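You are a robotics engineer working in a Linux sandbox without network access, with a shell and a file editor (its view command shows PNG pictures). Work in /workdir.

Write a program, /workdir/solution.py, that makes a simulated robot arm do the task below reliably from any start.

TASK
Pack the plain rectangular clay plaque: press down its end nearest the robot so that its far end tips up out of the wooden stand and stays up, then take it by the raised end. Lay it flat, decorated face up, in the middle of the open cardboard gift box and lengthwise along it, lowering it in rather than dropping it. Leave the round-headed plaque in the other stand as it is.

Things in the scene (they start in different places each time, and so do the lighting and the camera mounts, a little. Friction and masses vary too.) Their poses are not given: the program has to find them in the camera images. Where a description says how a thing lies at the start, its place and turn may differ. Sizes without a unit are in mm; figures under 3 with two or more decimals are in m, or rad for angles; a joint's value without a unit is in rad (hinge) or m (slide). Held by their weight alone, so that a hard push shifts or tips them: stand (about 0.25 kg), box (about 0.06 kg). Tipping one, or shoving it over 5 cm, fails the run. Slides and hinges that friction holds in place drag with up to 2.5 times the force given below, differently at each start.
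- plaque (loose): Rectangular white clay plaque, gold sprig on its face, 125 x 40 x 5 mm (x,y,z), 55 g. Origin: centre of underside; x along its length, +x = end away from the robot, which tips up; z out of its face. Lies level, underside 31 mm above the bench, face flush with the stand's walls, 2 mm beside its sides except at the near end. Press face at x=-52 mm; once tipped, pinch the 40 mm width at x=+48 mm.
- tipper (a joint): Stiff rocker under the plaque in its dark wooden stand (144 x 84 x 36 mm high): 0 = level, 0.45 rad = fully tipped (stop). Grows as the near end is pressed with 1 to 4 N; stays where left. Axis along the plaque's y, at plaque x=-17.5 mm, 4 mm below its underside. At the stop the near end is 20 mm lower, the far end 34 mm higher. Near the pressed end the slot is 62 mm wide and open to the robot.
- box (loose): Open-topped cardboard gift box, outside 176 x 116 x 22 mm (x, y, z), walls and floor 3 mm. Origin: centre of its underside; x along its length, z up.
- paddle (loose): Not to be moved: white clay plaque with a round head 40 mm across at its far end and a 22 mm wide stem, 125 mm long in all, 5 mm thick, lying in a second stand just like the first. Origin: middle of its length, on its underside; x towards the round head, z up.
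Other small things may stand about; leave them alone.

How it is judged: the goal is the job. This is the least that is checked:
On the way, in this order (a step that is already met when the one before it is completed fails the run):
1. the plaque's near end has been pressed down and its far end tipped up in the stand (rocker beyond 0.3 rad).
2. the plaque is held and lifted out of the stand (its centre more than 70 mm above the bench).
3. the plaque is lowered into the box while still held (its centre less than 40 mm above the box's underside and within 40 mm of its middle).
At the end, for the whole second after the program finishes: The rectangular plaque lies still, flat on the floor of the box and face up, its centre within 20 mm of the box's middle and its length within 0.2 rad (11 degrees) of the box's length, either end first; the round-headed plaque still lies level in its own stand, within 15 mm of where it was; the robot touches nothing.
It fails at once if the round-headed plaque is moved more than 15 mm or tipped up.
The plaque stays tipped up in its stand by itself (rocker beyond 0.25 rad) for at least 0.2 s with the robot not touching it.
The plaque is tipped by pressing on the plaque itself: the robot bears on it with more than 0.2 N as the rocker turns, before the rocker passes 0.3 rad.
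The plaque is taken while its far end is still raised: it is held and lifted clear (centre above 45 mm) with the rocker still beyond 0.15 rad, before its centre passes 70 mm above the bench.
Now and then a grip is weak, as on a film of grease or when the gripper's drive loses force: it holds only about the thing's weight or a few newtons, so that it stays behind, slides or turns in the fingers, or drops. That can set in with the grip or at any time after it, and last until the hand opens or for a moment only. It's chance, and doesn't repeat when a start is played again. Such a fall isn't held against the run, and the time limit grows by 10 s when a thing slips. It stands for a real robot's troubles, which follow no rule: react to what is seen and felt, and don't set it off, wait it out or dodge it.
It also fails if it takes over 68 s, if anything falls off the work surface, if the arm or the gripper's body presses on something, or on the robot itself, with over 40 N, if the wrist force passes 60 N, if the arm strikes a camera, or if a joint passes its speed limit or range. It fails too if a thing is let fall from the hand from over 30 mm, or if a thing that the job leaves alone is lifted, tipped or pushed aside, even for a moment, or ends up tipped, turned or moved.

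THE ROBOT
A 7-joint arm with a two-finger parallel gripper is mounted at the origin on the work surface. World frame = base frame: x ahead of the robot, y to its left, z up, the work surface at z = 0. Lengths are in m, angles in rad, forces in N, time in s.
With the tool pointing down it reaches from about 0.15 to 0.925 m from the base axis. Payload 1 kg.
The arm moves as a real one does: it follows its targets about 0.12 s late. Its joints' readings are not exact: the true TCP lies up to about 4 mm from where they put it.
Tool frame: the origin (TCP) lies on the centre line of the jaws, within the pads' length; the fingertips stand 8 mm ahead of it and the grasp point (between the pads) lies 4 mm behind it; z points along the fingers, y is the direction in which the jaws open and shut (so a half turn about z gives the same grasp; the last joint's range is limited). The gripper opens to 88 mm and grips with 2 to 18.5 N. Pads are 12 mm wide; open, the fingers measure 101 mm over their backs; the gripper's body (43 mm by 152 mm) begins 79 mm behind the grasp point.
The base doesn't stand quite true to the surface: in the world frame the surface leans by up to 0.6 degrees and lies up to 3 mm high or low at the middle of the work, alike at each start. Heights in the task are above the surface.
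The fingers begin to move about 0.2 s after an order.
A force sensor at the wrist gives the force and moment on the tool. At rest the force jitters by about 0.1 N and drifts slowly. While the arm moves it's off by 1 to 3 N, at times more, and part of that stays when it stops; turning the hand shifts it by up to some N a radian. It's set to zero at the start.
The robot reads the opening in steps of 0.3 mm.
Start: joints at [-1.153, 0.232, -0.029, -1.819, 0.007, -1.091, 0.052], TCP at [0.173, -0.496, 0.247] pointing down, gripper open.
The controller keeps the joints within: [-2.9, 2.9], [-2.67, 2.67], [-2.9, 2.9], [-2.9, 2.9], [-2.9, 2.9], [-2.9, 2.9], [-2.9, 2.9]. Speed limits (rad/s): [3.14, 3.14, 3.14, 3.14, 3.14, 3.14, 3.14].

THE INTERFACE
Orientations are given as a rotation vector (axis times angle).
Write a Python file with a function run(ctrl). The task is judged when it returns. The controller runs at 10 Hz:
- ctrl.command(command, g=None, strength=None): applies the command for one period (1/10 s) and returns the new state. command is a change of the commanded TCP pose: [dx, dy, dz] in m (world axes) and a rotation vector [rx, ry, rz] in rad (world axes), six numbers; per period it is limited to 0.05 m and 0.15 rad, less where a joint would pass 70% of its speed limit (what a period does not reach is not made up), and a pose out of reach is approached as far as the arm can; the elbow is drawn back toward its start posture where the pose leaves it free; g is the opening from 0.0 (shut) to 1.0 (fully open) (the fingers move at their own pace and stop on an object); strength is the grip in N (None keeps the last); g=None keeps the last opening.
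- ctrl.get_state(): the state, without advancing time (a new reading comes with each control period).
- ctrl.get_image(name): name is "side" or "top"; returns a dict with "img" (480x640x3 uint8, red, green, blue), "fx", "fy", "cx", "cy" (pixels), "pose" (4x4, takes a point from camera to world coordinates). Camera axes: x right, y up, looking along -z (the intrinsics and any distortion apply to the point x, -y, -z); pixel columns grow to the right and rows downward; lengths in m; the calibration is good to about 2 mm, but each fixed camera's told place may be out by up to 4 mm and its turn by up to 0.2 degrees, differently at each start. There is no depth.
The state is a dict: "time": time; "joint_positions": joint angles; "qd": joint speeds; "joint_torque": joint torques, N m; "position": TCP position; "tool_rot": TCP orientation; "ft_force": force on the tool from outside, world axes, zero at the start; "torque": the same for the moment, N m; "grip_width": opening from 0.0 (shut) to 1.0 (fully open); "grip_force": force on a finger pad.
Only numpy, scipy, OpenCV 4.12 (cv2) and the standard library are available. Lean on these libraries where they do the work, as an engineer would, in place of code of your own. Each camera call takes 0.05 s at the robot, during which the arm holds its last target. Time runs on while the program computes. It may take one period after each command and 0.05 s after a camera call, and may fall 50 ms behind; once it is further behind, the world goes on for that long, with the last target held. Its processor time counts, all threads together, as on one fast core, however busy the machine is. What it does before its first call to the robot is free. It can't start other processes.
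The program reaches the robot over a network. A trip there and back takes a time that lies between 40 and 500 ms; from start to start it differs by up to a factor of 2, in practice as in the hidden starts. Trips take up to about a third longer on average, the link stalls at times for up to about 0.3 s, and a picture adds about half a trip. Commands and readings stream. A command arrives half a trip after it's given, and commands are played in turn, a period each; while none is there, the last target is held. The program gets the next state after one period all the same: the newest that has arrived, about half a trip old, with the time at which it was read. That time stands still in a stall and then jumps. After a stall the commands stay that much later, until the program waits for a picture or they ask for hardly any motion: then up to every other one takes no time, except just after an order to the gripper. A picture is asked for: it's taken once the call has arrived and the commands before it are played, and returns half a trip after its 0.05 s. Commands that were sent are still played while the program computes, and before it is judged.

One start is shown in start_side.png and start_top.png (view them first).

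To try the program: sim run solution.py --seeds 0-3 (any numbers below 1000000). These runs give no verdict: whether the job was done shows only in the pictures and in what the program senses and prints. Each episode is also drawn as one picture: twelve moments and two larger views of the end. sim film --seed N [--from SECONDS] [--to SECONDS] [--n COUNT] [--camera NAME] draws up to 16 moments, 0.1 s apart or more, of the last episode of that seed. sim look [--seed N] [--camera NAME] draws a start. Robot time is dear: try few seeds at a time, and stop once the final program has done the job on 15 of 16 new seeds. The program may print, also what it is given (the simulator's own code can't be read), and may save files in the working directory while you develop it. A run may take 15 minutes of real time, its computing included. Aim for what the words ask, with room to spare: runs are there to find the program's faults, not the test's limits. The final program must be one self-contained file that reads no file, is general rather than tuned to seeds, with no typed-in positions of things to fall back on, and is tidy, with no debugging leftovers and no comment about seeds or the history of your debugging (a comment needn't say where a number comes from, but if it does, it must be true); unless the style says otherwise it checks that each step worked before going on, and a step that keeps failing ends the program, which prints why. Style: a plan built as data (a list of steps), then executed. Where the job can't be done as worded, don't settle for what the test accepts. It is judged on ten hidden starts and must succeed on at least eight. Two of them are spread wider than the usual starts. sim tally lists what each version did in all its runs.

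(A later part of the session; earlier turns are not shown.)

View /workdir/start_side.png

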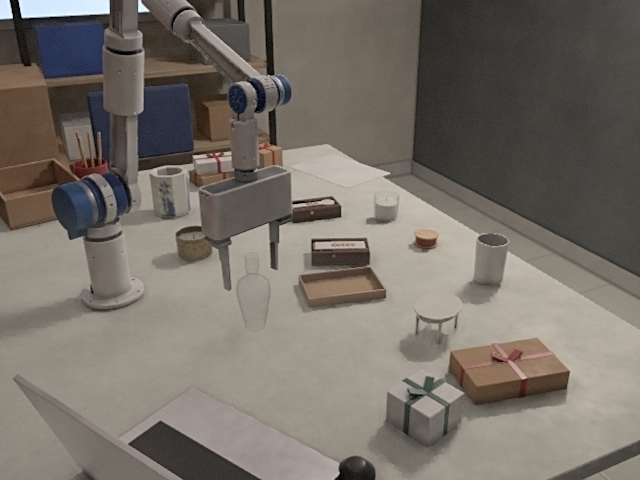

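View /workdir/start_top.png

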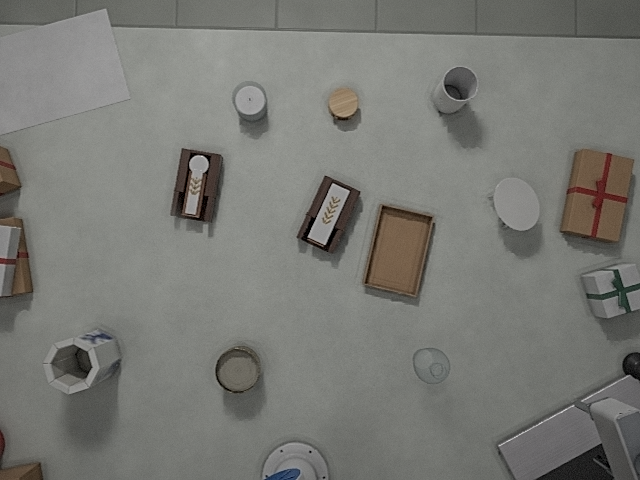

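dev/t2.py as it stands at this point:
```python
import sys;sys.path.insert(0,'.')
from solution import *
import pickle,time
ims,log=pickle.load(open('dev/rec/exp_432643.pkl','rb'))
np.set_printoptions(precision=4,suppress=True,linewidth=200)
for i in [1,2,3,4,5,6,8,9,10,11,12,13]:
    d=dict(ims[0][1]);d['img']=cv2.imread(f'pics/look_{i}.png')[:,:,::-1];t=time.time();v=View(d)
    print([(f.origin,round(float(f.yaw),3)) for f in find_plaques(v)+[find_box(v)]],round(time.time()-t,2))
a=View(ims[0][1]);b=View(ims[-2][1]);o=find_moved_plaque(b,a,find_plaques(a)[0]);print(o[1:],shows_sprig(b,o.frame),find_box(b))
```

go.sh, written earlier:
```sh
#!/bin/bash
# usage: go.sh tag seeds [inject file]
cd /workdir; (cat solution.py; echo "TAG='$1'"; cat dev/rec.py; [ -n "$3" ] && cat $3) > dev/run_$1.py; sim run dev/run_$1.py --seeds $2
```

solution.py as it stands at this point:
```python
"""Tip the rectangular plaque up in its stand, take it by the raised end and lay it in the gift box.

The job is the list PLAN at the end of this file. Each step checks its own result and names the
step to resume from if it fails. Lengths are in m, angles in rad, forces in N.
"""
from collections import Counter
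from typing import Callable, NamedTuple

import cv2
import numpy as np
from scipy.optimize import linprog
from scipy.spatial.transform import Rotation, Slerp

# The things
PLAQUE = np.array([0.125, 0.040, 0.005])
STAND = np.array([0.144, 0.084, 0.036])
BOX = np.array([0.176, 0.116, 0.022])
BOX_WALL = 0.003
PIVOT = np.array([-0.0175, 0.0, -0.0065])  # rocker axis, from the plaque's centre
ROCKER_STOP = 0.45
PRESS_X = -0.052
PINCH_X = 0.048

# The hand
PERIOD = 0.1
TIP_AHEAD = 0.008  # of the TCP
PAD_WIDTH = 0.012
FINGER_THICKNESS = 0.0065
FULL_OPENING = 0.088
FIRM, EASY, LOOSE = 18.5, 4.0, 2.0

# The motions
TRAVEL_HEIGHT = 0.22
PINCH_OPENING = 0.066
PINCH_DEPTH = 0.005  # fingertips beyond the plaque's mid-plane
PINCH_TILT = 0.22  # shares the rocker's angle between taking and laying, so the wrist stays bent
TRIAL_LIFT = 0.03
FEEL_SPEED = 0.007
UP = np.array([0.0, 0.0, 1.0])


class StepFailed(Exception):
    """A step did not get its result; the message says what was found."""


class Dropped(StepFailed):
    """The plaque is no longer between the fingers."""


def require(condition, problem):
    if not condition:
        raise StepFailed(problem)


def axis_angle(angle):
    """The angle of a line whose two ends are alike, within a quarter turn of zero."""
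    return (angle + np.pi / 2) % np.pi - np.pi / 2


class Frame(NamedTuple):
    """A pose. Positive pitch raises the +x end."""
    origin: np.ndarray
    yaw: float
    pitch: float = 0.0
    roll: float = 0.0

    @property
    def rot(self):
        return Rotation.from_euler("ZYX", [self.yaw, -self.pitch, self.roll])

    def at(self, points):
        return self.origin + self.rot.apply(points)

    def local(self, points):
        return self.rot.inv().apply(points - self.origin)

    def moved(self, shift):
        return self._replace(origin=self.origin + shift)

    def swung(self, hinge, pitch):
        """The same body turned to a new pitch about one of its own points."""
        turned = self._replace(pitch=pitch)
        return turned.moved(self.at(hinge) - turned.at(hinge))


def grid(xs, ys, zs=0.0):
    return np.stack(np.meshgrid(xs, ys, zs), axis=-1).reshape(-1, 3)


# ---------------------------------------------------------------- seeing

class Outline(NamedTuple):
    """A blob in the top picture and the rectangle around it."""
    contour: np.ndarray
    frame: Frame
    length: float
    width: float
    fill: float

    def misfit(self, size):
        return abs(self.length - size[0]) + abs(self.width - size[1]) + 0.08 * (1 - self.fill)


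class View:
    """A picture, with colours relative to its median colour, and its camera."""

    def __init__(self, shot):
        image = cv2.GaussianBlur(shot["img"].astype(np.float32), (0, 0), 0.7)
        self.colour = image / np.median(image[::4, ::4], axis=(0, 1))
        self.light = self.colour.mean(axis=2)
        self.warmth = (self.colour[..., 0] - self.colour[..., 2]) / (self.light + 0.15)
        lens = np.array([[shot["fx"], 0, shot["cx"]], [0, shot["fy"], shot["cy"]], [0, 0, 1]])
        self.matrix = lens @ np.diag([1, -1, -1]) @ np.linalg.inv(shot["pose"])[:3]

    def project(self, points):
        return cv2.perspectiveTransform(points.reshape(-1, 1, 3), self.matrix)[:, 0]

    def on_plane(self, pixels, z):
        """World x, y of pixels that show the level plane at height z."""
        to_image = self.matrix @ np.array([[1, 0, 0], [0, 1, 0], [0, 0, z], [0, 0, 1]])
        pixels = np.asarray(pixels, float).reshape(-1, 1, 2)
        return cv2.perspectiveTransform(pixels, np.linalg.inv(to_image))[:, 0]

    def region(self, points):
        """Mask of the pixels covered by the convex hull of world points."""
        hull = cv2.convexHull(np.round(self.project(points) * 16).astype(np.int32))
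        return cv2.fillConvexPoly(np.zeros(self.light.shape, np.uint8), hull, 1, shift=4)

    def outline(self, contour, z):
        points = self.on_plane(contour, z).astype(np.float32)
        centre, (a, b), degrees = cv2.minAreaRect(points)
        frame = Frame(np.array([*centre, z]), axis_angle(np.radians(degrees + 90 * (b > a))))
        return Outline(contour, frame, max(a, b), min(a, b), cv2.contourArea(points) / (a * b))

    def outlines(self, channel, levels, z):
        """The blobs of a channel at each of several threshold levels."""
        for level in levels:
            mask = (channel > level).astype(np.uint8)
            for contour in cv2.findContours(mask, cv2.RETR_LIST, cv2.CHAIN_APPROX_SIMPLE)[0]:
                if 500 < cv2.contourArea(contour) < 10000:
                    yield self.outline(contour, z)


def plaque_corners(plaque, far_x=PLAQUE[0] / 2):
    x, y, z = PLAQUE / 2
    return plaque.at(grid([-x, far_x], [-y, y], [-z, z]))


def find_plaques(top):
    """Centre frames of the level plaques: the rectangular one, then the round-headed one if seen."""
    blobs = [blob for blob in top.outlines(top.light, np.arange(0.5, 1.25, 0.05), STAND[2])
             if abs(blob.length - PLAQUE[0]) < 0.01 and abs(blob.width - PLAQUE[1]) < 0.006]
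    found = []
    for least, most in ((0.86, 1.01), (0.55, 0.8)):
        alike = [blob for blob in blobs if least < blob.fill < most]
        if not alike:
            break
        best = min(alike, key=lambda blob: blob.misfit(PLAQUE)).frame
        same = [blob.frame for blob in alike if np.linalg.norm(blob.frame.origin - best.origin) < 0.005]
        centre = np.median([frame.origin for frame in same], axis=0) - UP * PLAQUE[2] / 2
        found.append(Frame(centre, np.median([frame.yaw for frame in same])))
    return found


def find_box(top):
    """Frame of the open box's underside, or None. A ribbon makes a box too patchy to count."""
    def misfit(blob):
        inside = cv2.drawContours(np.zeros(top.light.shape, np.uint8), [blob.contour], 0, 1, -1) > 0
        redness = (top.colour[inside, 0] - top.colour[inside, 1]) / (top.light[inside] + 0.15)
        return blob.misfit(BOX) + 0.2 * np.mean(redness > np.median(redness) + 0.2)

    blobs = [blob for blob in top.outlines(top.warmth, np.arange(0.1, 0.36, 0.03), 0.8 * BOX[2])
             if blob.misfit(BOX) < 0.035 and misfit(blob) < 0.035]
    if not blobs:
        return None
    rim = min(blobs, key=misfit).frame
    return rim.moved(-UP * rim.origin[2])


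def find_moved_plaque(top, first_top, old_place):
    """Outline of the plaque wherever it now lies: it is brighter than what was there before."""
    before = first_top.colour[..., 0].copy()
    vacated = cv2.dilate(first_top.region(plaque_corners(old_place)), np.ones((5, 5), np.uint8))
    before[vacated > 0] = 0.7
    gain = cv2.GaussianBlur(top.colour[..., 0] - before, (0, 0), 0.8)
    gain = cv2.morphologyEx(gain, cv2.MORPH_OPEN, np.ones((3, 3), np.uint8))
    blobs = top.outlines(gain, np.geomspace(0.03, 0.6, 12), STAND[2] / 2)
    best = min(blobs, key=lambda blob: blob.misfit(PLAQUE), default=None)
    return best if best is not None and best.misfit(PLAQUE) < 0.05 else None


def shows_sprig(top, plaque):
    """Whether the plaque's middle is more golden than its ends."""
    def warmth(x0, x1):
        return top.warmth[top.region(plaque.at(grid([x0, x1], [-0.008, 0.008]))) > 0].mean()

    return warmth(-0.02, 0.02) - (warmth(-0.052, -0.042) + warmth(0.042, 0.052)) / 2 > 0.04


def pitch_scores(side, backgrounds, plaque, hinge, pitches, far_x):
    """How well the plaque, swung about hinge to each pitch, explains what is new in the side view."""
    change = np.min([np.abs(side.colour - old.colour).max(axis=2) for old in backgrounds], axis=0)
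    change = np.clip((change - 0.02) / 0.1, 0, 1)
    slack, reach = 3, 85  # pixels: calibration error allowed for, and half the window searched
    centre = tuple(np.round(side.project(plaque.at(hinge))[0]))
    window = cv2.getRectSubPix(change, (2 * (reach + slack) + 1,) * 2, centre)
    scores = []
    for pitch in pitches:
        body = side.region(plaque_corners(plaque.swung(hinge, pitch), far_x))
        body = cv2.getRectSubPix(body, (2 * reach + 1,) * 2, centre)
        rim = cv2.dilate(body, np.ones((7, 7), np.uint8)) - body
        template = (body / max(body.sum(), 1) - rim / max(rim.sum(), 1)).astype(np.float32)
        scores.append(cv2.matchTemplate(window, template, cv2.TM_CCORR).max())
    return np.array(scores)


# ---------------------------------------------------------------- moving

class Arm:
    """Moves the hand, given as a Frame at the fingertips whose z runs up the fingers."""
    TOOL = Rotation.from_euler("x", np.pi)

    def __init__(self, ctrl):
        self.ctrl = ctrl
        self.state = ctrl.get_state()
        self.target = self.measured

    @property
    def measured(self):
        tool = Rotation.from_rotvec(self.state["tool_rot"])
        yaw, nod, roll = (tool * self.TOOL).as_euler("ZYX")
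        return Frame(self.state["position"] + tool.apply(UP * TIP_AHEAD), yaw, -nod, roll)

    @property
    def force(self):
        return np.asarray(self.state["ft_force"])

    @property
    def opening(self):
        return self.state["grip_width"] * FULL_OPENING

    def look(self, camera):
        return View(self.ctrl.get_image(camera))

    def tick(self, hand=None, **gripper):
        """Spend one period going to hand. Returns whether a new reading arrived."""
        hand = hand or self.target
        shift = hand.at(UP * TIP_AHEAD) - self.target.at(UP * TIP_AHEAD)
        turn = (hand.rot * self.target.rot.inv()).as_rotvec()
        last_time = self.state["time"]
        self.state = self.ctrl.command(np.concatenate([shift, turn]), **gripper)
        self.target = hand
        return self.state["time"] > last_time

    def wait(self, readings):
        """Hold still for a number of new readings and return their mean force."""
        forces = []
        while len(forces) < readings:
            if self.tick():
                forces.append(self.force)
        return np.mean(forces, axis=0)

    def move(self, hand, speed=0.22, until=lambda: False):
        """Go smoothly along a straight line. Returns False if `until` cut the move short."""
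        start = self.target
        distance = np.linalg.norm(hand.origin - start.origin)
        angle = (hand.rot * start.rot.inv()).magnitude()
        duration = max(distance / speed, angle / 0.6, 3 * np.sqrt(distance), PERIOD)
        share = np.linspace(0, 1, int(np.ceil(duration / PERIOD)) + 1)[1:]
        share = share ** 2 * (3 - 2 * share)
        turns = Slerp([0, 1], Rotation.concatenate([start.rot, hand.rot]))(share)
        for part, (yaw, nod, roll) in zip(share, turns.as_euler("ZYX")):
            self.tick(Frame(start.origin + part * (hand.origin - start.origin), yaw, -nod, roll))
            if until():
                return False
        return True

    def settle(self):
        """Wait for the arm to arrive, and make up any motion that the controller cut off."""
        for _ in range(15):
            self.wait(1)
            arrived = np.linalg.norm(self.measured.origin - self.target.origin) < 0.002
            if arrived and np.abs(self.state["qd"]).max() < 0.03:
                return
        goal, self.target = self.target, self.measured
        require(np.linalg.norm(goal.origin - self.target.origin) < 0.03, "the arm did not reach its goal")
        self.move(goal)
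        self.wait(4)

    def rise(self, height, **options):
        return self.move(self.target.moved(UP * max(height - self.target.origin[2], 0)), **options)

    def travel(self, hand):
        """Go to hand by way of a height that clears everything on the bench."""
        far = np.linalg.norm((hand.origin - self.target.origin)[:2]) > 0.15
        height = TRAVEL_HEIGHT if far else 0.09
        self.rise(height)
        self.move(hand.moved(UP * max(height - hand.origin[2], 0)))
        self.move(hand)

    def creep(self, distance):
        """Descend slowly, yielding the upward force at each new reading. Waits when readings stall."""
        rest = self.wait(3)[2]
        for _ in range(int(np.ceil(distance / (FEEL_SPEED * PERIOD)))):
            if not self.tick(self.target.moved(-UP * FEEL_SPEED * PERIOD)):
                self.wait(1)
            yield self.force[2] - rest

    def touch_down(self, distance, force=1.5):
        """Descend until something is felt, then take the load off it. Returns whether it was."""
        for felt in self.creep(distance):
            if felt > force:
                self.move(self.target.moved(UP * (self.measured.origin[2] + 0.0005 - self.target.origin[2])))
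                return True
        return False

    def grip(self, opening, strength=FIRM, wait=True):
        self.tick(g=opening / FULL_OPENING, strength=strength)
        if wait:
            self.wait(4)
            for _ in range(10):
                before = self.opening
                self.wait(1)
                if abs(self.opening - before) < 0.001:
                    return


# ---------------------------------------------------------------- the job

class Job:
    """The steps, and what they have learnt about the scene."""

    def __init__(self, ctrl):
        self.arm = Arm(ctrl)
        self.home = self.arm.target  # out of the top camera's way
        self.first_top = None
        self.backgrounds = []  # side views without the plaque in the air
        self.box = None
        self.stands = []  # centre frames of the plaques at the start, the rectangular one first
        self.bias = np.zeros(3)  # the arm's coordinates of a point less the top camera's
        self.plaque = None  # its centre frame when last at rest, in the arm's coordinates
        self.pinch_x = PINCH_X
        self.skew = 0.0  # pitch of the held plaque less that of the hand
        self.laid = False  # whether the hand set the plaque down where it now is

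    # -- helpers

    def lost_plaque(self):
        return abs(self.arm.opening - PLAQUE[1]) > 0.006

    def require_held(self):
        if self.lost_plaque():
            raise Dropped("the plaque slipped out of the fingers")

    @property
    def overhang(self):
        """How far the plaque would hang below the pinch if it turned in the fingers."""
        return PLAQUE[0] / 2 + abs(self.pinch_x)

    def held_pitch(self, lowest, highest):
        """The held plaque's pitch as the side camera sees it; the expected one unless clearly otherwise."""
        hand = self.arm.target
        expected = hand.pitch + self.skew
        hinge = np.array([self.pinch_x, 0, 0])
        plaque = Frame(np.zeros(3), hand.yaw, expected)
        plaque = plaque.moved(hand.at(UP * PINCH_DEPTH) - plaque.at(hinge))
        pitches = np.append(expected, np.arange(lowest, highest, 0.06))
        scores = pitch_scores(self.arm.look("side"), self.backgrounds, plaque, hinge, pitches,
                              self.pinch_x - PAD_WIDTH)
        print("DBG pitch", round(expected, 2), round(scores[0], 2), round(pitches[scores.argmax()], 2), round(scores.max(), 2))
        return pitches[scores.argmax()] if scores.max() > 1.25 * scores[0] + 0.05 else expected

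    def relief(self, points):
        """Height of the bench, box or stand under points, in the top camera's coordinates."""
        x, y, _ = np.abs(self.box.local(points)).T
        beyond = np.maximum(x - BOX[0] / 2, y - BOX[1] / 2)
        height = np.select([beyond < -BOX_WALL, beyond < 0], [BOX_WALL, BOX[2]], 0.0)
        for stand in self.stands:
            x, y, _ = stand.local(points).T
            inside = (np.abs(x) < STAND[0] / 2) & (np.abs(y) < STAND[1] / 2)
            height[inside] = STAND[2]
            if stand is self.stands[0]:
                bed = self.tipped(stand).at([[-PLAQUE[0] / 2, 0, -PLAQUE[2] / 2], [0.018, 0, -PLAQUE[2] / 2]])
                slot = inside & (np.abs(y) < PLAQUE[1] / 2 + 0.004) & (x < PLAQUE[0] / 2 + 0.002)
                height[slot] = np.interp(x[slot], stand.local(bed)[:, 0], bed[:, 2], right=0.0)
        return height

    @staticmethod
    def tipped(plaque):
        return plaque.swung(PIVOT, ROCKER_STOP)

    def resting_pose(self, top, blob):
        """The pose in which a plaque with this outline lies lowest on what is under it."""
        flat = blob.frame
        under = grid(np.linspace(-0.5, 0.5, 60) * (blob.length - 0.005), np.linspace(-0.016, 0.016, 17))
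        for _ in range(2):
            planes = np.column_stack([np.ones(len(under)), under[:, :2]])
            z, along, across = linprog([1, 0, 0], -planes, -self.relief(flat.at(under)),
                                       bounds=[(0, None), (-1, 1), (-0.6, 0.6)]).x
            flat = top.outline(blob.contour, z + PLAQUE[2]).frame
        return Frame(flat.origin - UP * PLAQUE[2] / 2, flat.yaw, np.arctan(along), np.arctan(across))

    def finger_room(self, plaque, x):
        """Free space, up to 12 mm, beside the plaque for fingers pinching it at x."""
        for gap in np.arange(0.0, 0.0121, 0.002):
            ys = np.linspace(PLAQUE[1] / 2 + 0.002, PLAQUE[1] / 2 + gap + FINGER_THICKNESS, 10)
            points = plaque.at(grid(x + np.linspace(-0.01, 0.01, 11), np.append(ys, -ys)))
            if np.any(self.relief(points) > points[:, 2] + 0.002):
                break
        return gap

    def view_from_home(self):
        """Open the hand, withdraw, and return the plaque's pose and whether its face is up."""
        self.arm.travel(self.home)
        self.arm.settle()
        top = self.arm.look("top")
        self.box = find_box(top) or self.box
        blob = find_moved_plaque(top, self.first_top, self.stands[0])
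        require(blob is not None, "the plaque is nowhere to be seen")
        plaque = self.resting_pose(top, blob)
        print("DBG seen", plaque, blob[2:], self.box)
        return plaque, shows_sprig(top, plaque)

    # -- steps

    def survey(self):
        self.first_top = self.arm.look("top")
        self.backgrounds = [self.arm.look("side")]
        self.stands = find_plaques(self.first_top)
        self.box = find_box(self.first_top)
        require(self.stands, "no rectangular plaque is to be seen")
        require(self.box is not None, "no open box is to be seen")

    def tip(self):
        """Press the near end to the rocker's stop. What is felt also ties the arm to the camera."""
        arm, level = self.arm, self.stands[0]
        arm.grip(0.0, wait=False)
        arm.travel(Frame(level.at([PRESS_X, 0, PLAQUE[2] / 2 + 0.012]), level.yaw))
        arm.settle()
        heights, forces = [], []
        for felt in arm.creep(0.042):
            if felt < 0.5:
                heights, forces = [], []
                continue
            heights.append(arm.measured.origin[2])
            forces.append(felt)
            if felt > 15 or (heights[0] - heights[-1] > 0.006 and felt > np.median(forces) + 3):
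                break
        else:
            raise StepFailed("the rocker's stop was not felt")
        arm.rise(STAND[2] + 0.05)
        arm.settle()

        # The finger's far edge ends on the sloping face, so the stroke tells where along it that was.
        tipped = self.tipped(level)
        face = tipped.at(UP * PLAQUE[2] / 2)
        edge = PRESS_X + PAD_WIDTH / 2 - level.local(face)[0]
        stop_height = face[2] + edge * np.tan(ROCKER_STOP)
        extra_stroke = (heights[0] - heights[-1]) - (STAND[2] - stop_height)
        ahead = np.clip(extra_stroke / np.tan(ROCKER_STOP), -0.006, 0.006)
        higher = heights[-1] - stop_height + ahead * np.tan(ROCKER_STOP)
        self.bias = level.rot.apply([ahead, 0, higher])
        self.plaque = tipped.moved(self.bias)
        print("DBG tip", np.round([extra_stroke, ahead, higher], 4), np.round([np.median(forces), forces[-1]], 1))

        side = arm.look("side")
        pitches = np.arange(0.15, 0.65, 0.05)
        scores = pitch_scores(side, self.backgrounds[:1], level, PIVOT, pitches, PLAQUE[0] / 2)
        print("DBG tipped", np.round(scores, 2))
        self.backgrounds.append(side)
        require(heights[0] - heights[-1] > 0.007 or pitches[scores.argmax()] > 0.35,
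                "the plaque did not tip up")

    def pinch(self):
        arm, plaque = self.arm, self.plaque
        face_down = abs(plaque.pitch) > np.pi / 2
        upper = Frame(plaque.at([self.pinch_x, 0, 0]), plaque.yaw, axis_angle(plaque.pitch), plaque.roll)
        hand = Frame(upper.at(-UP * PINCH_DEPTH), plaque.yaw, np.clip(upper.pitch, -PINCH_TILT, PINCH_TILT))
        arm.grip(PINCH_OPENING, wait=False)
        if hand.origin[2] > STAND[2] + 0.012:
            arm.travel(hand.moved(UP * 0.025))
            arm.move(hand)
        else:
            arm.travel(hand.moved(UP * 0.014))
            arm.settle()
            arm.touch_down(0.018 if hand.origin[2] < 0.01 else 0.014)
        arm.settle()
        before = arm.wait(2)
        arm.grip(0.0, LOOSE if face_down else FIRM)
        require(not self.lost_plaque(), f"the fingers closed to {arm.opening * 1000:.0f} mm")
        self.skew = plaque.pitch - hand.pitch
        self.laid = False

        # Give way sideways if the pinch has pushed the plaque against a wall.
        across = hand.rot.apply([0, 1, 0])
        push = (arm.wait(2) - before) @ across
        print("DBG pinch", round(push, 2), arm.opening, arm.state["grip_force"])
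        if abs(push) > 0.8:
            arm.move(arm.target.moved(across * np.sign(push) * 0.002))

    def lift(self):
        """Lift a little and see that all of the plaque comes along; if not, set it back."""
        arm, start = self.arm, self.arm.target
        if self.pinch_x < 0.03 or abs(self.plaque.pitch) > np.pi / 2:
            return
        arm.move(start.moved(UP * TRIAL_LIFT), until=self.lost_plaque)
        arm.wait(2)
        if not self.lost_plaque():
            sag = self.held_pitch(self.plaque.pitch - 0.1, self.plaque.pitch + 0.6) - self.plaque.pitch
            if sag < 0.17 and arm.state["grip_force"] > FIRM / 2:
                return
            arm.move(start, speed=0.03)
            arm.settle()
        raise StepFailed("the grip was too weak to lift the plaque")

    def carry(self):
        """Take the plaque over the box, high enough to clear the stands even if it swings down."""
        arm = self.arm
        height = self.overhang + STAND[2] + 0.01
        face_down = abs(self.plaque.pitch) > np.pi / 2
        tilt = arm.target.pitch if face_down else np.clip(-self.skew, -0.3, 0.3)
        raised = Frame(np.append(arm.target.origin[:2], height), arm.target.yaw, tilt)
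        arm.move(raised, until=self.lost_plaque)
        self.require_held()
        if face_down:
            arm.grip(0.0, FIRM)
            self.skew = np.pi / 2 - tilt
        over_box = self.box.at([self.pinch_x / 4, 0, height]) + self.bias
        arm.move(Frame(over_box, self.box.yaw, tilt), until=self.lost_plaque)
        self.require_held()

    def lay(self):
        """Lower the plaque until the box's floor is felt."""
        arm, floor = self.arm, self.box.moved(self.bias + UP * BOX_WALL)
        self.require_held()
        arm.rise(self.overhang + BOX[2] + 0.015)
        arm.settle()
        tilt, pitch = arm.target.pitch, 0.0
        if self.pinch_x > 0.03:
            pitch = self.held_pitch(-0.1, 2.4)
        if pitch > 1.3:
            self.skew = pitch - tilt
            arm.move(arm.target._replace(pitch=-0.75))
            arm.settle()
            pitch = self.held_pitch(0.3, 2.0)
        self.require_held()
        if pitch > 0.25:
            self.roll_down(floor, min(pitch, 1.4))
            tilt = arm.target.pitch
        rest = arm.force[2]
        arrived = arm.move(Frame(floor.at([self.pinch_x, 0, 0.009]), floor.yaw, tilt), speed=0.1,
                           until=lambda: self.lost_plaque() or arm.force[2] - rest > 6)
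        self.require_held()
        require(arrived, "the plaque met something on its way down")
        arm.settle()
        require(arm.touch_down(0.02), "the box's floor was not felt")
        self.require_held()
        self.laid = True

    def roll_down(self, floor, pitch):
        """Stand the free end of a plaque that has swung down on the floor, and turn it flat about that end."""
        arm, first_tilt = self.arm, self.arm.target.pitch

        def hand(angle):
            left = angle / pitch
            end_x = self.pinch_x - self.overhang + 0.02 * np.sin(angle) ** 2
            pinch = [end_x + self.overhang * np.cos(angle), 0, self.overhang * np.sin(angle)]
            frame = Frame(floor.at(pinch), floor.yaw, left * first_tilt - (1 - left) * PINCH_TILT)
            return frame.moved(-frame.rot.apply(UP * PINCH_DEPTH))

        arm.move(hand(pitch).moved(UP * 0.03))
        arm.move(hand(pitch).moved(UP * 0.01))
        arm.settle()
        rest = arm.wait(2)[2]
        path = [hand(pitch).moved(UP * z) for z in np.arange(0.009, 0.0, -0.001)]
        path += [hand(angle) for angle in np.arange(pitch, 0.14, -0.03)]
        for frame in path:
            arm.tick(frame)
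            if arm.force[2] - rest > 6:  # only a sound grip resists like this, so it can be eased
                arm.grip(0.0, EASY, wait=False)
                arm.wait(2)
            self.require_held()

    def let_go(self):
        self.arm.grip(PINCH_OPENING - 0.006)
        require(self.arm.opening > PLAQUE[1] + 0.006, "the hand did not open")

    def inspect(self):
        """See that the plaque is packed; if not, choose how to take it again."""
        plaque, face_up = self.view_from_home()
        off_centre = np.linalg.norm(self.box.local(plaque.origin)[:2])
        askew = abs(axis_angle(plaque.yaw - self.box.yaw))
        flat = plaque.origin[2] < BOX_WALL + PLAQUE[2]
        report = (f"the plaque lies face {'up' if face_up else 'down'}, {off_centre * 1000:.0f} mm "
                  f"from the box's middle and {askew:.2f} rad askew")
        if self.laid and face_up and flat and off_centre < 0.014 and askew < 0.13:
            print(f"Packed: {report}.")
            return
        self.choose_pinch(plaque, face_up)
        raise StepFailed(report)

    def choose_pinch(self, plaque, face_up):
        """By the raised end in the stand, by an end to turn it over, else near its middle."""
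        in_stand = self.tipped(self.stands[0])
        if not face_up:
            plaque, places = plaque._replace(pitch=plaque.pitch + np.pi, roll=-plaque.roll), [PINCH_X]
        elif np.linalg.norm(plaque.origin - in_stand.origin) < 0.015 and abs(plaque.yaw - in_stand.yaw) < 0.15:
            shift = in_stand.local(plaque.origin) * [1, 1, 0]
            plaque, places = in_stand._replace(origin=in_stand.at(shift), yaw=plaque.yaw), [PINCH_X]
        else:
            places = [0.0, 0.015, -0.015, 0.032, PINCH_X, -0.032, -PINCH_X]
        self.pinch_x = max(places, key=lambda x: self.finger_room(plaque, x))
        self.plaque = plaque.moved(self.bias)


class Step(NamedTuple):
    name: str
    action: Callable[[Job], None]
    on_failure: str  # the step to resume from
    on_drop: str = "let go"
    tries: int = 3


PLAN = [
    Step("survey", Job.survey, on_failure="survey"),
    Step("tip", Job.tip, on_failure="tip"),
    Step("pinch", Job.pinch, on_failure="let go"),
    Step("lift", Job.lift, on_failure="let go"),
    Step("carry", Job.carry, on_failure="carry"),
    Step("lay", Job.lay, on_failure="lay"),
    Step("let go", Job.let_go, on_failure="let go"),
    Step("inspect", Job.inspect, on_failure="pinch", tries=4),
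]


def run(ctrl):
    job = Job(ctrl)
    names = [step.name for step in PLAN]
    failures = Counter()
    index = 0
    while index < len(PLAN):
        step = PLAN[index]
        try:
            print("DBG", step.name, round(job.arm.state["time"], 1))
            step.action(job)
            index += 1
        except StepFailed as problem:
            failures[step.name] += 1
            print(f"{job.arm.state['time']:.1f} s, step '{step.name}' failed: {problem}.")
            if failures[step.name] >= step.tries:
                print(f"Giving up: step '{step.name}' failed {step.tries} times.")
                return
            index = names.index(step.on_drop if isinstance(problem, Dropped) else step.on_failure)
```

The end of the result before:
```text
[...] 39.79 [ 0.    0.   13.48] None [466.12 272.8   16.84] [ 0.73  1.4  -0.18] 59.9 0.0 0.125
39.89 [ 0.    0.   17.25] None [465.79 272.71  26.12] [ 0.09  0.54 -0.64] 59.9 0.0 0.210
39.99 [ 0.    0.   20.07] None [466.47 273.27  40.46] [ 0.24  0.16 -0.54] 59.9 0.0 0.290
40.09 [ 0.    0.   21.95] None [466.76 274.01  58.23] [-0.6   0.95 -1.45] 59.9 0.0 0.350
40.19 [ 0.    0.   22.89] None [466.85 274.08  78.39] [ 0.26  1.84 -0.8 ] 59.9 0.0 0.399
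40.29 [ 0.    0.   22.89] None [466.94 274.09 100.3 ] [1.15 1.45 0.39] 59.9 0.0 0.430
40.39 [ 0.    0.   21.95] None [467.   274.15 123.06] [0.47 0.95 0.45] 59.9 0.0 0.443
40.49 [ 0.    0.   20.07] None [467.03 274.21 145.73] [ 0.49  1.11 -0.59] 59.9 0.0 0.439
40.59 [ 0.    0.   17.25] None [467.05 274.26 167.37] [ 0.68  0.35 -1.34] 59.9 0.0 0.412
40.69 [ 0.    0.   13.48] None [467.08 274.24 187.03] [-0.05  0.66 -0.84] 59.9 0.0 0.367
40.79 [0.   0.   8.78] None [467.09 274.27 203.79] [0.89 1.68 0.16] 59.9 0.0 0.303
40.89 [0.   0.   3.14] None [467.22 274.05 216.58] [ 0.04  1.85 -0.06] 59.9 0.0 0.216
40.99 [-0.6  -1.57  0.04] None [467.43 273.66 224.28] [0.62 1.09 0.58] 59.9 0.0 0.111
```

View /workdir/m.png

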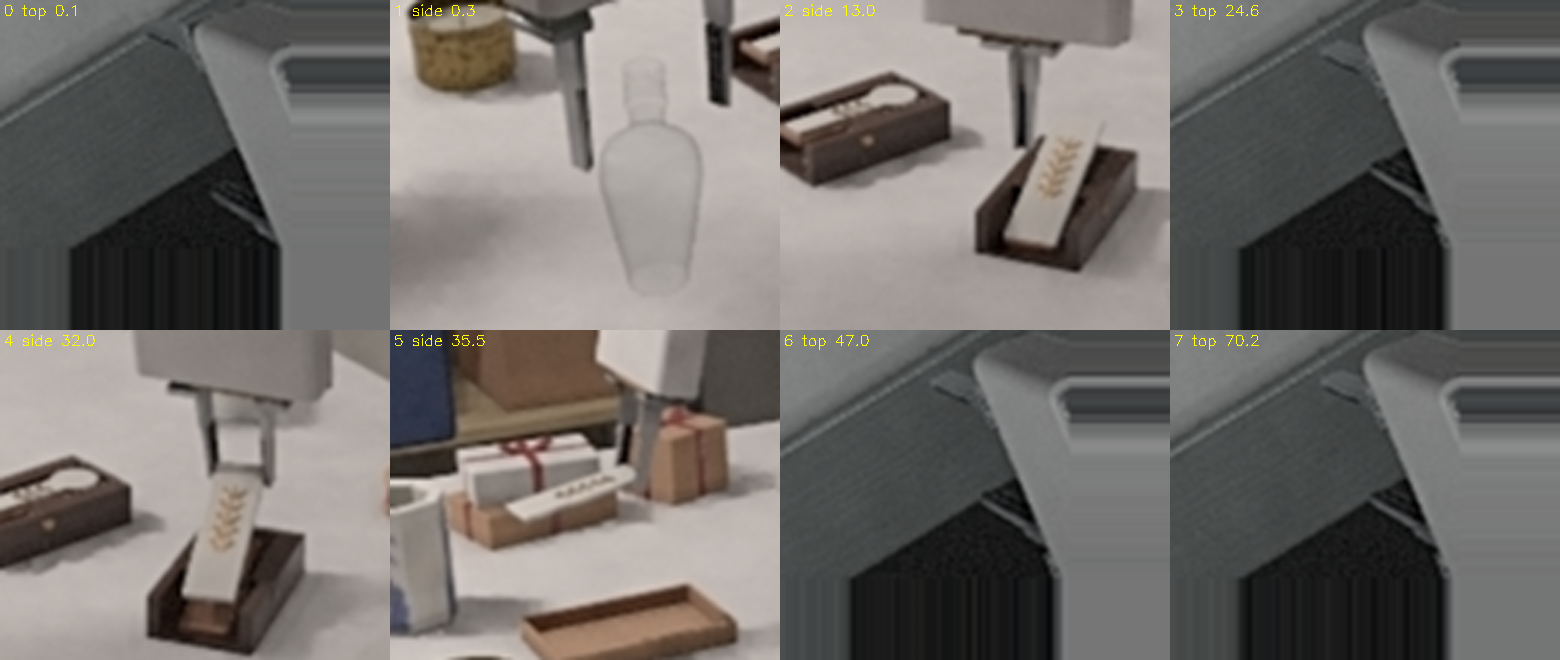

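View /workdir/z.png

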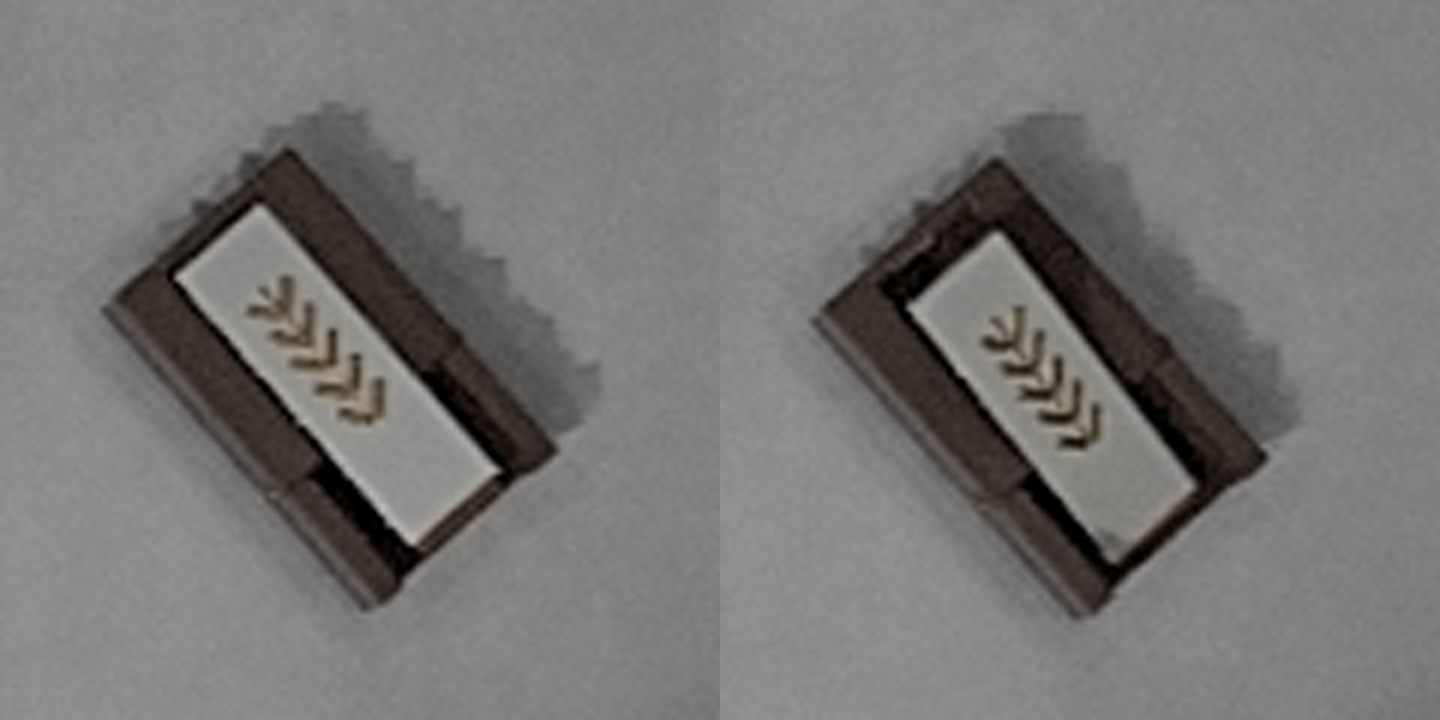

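```bash
cd /workdir; python3 - <<'E'
s=open('solution.py').read()
def rep(a,b):
    global s
    assert s.count(a)==1,(s.count(a),a)
    s=s.replace(a,b)
def between(a,b,new):
    global s
    i=s.index(a);j=s.index(b,i);s=s[:i]+new+s[j:]
rep("from scipy.optimize import linprog\nfrom scipy.spatial.transform import Rotation, Slerp","from scipy.ndimage import convolve1d\nfrom scipy.optimize import linprog\nfrom scipy.spatial.transform import Rotation")
rep("TRAVEL_HEIGHT = 0.22\n","TRAVEL_HEIGHT = 0.22\nPARK_RADIUS = 0.28  # the arm drawn in this far leaves the work open to the top camera\n")
rep('''    @property
    def rot(self):''','''    @classmethod
    def of(cls, origin, rot):
        yaw, nod, roll = rot.as_euler("ZYX")
        return cls(origin, yaw, -nod, roll)

    @property
    def rot(self):''')
rep('''def grid(xs''','''def level_plane(z):
    return Frame(UP * z, 0.0)


def grid(xs''')
between("    def on_plane(","    def region(",'''    def on_plane(self, pixels, plane):
        """Where pixels lie in a frame's x-y plane."""
        to_world = np.vstack([np.column_stack([plane.rot.as_matrix()[:, :2], plane.origin]), [0, 0, 1]])
        pixels = np.asarray(pixels, float).reshape(-1, 1, 2)
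        return cv2.perspectiveTransform(pixels, np.linalg.inv(self.matrix @ to_world))[:, 0]

''')
between("    def outline(self","    def outlines(",'''    def outline(self, contour, plane):
        points = self.on_plane(contour, plane).astype(np.float32)
        centre, (a, b), degrees = cv2.minAreaRect(points)
        turn = Rotation.from_euler("z", axis_angle(np.radians(degrees + 90 * (b > a))))
        frame = Frame.of(plane.at([*centre, 0]), plane.rot * turn)
        return Outline(contour, frame, max(a, b), min(a, b), cv2.contourArea(points) / (a * b))

''')
rep("yield self.outline(contour, z)","yield self.outline(contour, level_plane(z))")
rep('''    gain = cv2.GaussianBlur(top.colour[..., 0] - before, (0, 0), 0.8)
''','''    gain = cv2.GaussianBlur(top.colour[..., 0] - before, (0, 0), 0.8)
    shading = cv2.medianBlur(np.clip(128 + 200 * gain, 0, 255).astype(np.uint8), 61)  # the arm's shadow
    gain -= (shading.astype(np.float32) - 128) / 200
''')
rep('''        yaw, nod, roll = (tool * self.TOOL).as_euler("ZYX")
        return Frame(self.state["position"] + tool.apply(UP * TIP_AHEAD), yaw, -nod, roll)
''','''        return Frame.of(self.state["position"] + tool.apply(UP * TIP_AHEAD), tool * self.TOOL)
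''')
between("    def move(self","    def creep(",'''    def move(self, *hands, speed=0.35, until=lambda: False):
        """Go through the poses, rounding the corners. Returns False if `until` cut the move short."""
        poses = np.array([np.hstack(hand) for hand in (self.target, *hands)])
        legs = np.diff(poses, axis=0)
        lengths, angles = np.linalg.norm(legs[:, :3], axis=1), np.linalg.norm(legs[:, 3:], axis=1)
        durations = np.max([lengths / speed, angles / 0.9, 1.6 * np.sqrt(lengths)], axis=0) + 1e-6
        times = np.append(0, np.cumsum(durations))
        ticks = np.arange(-2, np.ceil(times[-1] / PERIOD) + 3) * PERIOD
        path = np.column_stack([np.interp(ticks, times, values) for values in poses.T])
        for pose in convolve1d(path, np.array([2, 3, 4, 3, 2]) / 14, axis=0, mode="nearest")[1:]:
            self.tick(Frame(pose[:3], *pose[3:]))
            if until():
                return False
        return True

    def settle(self):
        """Wait for the arm to arrive, and make up any motion that the controller cut off."""
        for _ in range(12):
            before = self.measured.origin
            self.wait(1)
            now = self.measured.origin
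            if np.linalg.norm(now - self.target.origin) < 0.0015 and np.linalg.norm(now - before) < 0.0005:
                return
        goal, self.target = self.target, self.measured
        require(np.linalg.norm(goal.origin - self.target.origin) < 0.03, "the arm did not reach its goal")
        self.move(goal)
        self.wait(3)

    def travel(self, hand):
        """Go to hand by way of a height that clears everything on the way."""
        far = np.linalg.norm((hand.origin - self.target.origin)[:2]) > 0.15
        height = TRAVEL_HEIGHT if far else 0.085
        self.move(self.target.at_least(height), hand.at_least(height), hand)

''')
rep('''    def swung(self''','''    def at_least(self, height):
        return self.moved(UP * max(height - self.origin[2], 0))

    def swung(self''')
between("    def creep(","    def grip(",'''    def creep(self, distance, rest):
        """Move slowly up or down, yielding the upward force above rest. Waits when readings stall."""
        step = UP * np.sign(distance) * FEEL_SPEED * PERIOD
        for _ in range(int(np.ceil(abs(distance) / (FEEL_SPEED * PERIOD)))):
            if not self.tick(self.target.moved(step)):
                self.wait(1)
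            yield self.force[2] - rest

    def touch_down(self, distance):
        """Descend until something is felt, then take the load off it. Returns whether it was felt."""
        rest = self.wait(2)[2]
        if not any(felt > 1.2 for felt in self.creep(-distance, rest)):
            return False
        self.tick(self.target.moved(UP * (self.measured.origin[2] - self.target.origin[2])))
        self.wait(1)
        any(felt < 2.5 for felt in self.creep(0.004, rest))
        return True

''')
rep('''        self.home = self.arm.target  # out of the top camera's way
''','')
rep('''        self.laid = False  # whether''','''        self.needs_tipping = True
        self.missed = False  # whether the last pinch failed to find the plaque
        self.laid = False  # whether''')
rep('''    def require_held(self):''','''    def grip_failing(self):
        return self.lost_plaque() or self.arm.state["grip_force"] < FIRM / 2

    def require_held(self):''')
between("    def resting_pose(","    def finger_room(",'''    def pose_in_stand(self, top, blob):
        """The pose of a plaque with this outline if it lies on its tipped rocker, or None."""
        tipped = self.tipped(self.stands[0])
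        face = top.outline(blob.contour, tipped.moved(tipped.rot.apply(UP * PLAQUE[2] / 2))).frame
        x, y, _ = tipped.local(face.origin)
        if abs(x) < 0.02 and abs(y) < 0.01 and abs(face.yaw - tipped.yaw) < 0.15:
            return tipped._replace(origin=tipped.at([x, y, 0]), yaw=face.yaw)
        return None

    def resting_pose(self, top, blob):
        """The pose in which a plaque with this outline lies lowest on what is under it."""
        face = blob.frame
        under = grid(np.linspace(-0.5, 0.5, 60) * (blob.length - 0.005), np.linspace(-0.016, 0.016, 17))
        planes = np.column_stack([np.ones(len(under)), under[:, :2]])
        for _ in range(3):
            heights = self.relief(Frame(face.origin, face.yaw).at(under))
            z, along, across = linprog([1, 0, 0], -planes, -heights, bounds=[(0, None), (-1, 1), (-0.6, 0.6)]).x
            plane = Frame(np.append(face.origin[:2], z + PLAQUE[2]), face.yaw, np.arctan(along), np.arctan(across))
            face = top.outline(blob.contour, plane).frame
        return face._replace(origin=face.at(-UP * PLAQUE[2] / 2))

''')
between("    def view_from_home(","    # -- steps",'''    def withdraw_and_look(self):
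        """Draw the arm in and return the top view and the plaque's outline in it."""
        arm = self.arm
        bearing = np.arctan2(arm.target.origin[1], arm.target.origin[0]) / 2
        arm.travel(Frame(Frame(UP * TRAVEL_HEIGHT, bearing).at([PARK_RADIUS, 0, 0]), bearing))
        top = arm.look("top")
        self.box = find_box(top) or self.box
        blob = find_moved_plaque(top, self.first_top, self.stands[0])
        require(blob is not None, "the plaque is nowhere to be seen")
        return top, blob

''')
rep("for felt in arm.creep(0.042):","for felt in arm.creep(-0.042, rest=arm.wait(3)[2]):")
rep("PLAQUE[2] / 2 + 0.012]), level.yaw))","PLAQUE[2] / 2 + 0.011]), level.yaw))")
between('''        else:
            raise StepFailed("the rocker's stop''',"    def pinch(",'''        arm.move(arm.target.at_least(STAND[2] + 0.05))
        require(forces and forces[-1] > min(np.median(forces) + 3, 15), "the rocker's stop was not felt")

        # The finger's far edge ends on the sloping face, so the stroke tells where along it that was.
        tipped = self.tipped(level)
        face = tipped.at(UP * PLAQUE[2] / 2)
        slope = np.tan(ROCKER_STOP)
        stop_height = face[2] + (PRESS_X + PAD_WIDTH / 2 - level.local(face)[0]) * slope
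        stroke = heights[0] - heights[-1]
        require(stroke > 0.008 or heights[-1] < stop_height + 0.006, "the plaque did not tip up")
        if self.plaque is None:
            ahead = np.clip((stroke - (STAND[2] - stop_height)) / slope, -0.005, 0.005) * (stroke > 0.008)
            self.bias = level.rot.apply([ahead, 0, heights[-1] - stop_height + ahead * slope])
            self.plaque = tipped.moved(self.bias)
            print("DBG tip", np.round([stroke, ahead, self.bias[2]], 4), np.round([np.median(forces), forces[-1]], 1))
        self.backgrounds.append(arm.look("side"))
        self.needs_tipping = False

''')
rep("        arm.grip(PINCH_OPENING, wait=False)\n","        arm.grip(PINCH_OPENING, wait=not self.lost_plaque())\n")
rep('''        require(not self.lost_plaque(), f"the fingers closed to {arm.opening * 1000:.0f} mm")
        self.skew = plaque.pitch - hand.pitch
        self.laid = False
''','''        self.skew = plaque.pitch - hand.pitch
        self.laid, self.missed = False, self.lost_plaque()
        if self.missed:
            raise Dropped(f"the fingers closed to {arm.opening * 1000:.0f} mm")
''')
rep('''        if abs(push) > 0.8:
            arm.move(arm.target.moved(across * np.sign(push) * 0.002))
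''','''        if abs(push) > 0.8:
            arm.tick(arm.target.moved(across * np.sign(push) * 0.002))
        require(face_down or not self.grip_failing(), "the grip has no force")
''')
between("        arm.move(start.moved(UP * TRIAL_LIFT)","    def carry(",'''        sound = arm.move(start.moved(UP * TRIAL_LIFT), until=self.grip_failing)
        if sound:
            arm.wait(1)
            sag = self.held_pitch(self.plaque.pitch - 0.1, self.plaque.pitch + 0.6) - self.plaque.pitch
            sound = sag < 0.17 and not self.grip_failing()
        self.require_held()
        if not sound:
            arm.move(start, speed=0.04, until=self.lost_plaque)
            arm.wait(2)
            raise StepFailed("the grip was too weak to lift the plaque")

''')
between("        raised = Frame(np.append","    def lay(",'''        path = [Frame(np.append(arm.target.origin[:2], height), arm.target.yaw, tilt),
                Frame(self.box.at([self.pinch_x / 4, 0, height]) + self.bias, self.box.yaw, tilt)]
        arm.move(path[0], speed=0.25, until=self.lost_plaque)
        self.require_held()
        if face_down:
            arm.grip(0.0, FIRM)
            self.skew = np.pi / 2 - tilt
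        arm.move(path[1], speed=0.3, until=self.lost_plaque)
        self.require_held()

''')
rep("        arm.rise(self.overhang + BOX[2] + 0.015)\n        arm.settle()\n","        if arm.target.origin[2] < self.overhang + BOX[2]:\n            arm.move(arm.target.at_least(self.overhang + BOX[2]))\n        arm.wait(1)\n")
rep("floor.yaw, tilt), speed=0.1,","floor.yaw, tilt), speed=0.14,")
between("        plaque, face_up = self.view_from_home()","        off_centre =",'''        top, blob = self.withdraw_and_look()
        in_stand = self.pose_in_stand(top, blob)
        plaque = in_stand or self.resting_pose(top, blob)
        face_up = shows_sprig(top, plaque)
        print("DBG seen", np.round(np.hstack(plaque), 3), np.round(blob[2:], 3), np.round(np.hstack(self.box), 3))
''')
between("        self.choose_pinch(plaque, face_up)","class Step(",'''        self.needs_tipping = in_stand is not None and face_up and self.missed
        self.choose_pinch(plaque, face_up, in_stand is not None)
        raise StepFailed(report)

    def choose_pinch(self, plaque, face_up, in_stand):
        """By the raised end in the stand, by an end to turn it over, else near its middle."""
        places = [PINCH_X] if in_stand or not face_up else [0.0, 0.015, -0.015, 0.032, PINCH_X, -0.032, -PINCH_X]
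        if not face_up:
            plaque = plaque._replace(pitch=plaque.pitch + np.pi, roll=-plaque.roll)
        self.pinch_x = max(places, key=lambda x: self.finger_room(plaque, x))
        self.plaque = plaque.moved(self.bias)


''')
rep('''    on_drop: str = "let go"
''','''    on_drop: str = "let go"  # the same, if the failure leaves the hand empty
    needed: Callable[[Job], bool] = lambda job: True
''')
rep('''on_failure="tip"),''','''on_failure="tip", needed=lambda job: job.needs_tipping),''')
rep('''Job.pinch, on_failure="let go"''','''Job.pinch, on_failure="pinch"''')
rep('''Job.inspect, on_failure="pinch"''','''Job.inspect, on_failure="tip"''')
rep('''            print("DBG", step.name, round(job.arm.state["time"], 1))
            step.action(job)
''','''            print("DBG", step.name, round(job.arm.state["time"], 1))
            if step.needed(job):
                step.action(job)
''')
open('solution.py','w').write(s)
E
cat > dev/inj.py <<'E'

# test-only fault injection: lower the grip strength DELAY s after the first firm grip
_Base=_Rec
class _Rec(_Base):
    t0=None; state='armed'; want=18.5
    def command(s,cmd,g=None,strength=None):
        if strength is not None: s.want=strength
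        st=s.c.get_state()
        if s.t0 is None and st['grip_force']>15 and st['grip_width']>.4: s.t0=st['time']
        if s.state=='armed' and s.t0 is not None and st['time']-s.t0>=DELAY: s.state='on'; s.t1=st['time']; print('INJECT',round(st['time'],1),np.round(st['position'],3))
        if s.state=='on':
            strength=min(WEAK,s.want)
            if (g is not None and g>.5) or st['time']-s.t1>LAST: s.state='off'; strength=s.want
        st=_Base.command(s,cmd,g,strength)
        if s.state=='on' and st['grip_force']>1: st=dict(st,grip_force=s.want)
        return st
E
cat > dev/inj.sh <<'E'
#!/bin/bash
# usage: inj.sh tag seeds delay weak last
cd /workdir; (echo "DELAY,WEAK,LAST=$3,$4,$5"; cat dev/inj.py) > dev/inj_$1.txt; dev/go.sh $1 $2 dev/inj_$1.txt
E
chmod +x dev/inj.sh; python3 dev/t2.py | tail -2; dev/go.sh b 5; dev/inj.sh c 2 3.0 2 99
```

```text
[(array([0.4735, 0.1237, 0.0335]), -0.279), (array([ 0.5983, -0.0213,  0.0335]), -0.054), (array([ 0.4249, -0.1351,  0.    ]), 0.008)] 0.1
(Frame(origin=array([0.6397, 0.3251, 0.018 ]), yaw=np.float64(-0.22982254627445894), pitch=np.float64(-0.0), roll=np.float64(0.0)), 0.12385114282369614, 0.0391579270362854, 0.9257546890674443) True Frame(origin=array([0.6386, 0.3286, 0.    ]), yaw=np.float64(-0.22672289308171575), pitch=np.float64(-0.0), roll=np.float64(0.0))
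seed 5: ran (24.52 s, 0.27 s of it while the program computed)
  peaks (forces smoothed over 0.04 s; joint_speed as a share of its limit): {'wrist_N': 13.8, 'joint_speed': 0.41}
  printed:
    DBG survey 0.0
    DBG tip 0.0
    DBG tip [ 0.0154  0.005  -0.0015] [3.1 6.5]
    DBG pinch 8.9
    DBG pinch -0.19 0.03957303676804358 18.472991287708282
    DBG lift 12.3
    DBG pitch 0.45 0.37 0.53 0.37
    DBG carry 13.1
    DBG lay 15.7
    DBG pitch 0.0 0.56 0.02 0.56
    DBG let go 20.1
    DBG inspect 20.7
    DBG seen [ 0.484 -0.301  0.006 -0.147 -0.     0.   ] [0.123 0.039 0.931] [ 0.486 -0.302  0.    -0.136 -0.     0.   ]
    Packed: the plaque lies face up, 3 mm from the box's middle and 0.01 rad askew.
    rec 426482
seed 5 drawn, picture: /workdir/pics/film_7_5.png
1 run
seed 2: ran (31.37 s, 0.38 s of it while the program computed)
  peaks (forces smoothed over 0.04 s; joint_speed as a share of its limit): {'wrist_N': 8.72, 'joint_speed': 0.35}
  printed:
    DBG survey 0.0
    DBG tip 0.0
    DBG tip [ 0.012  -0.0017  0.0009] [2.9 6.9]
    DBG pinch 9.2
    DBG pinch 0.03 0.03957303676804358 18.490284383296967
    DBG lift 12.4
    DBG pitch 0.45 0.52 0.47 0.54
    DBG carry 13.2
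    INJECT 15.2 [0.591 0.165 0.165]
    DBG lay 15.8
    DBG pitch 0.0 -0.03 1.7 0.48
    DBG pitch 1.18 0.57 1.2 0.6
    DBG let go 27.2
    DBG inspect 27.8
    DBG seen [ 0.515  0.027  0.006 -0.161 -0.     0.   ] [0.124 0.04  0.933] [ 0.514  0.029  0.    -0.175 -0.     0.   ]
    Packed: the plaque lies face up, 2 mm from the box's middle and 0.01 rad askew.
    rec 427206
seed 2 drawn, picture: /workdir/pics/film_8_2.png
1 run
```

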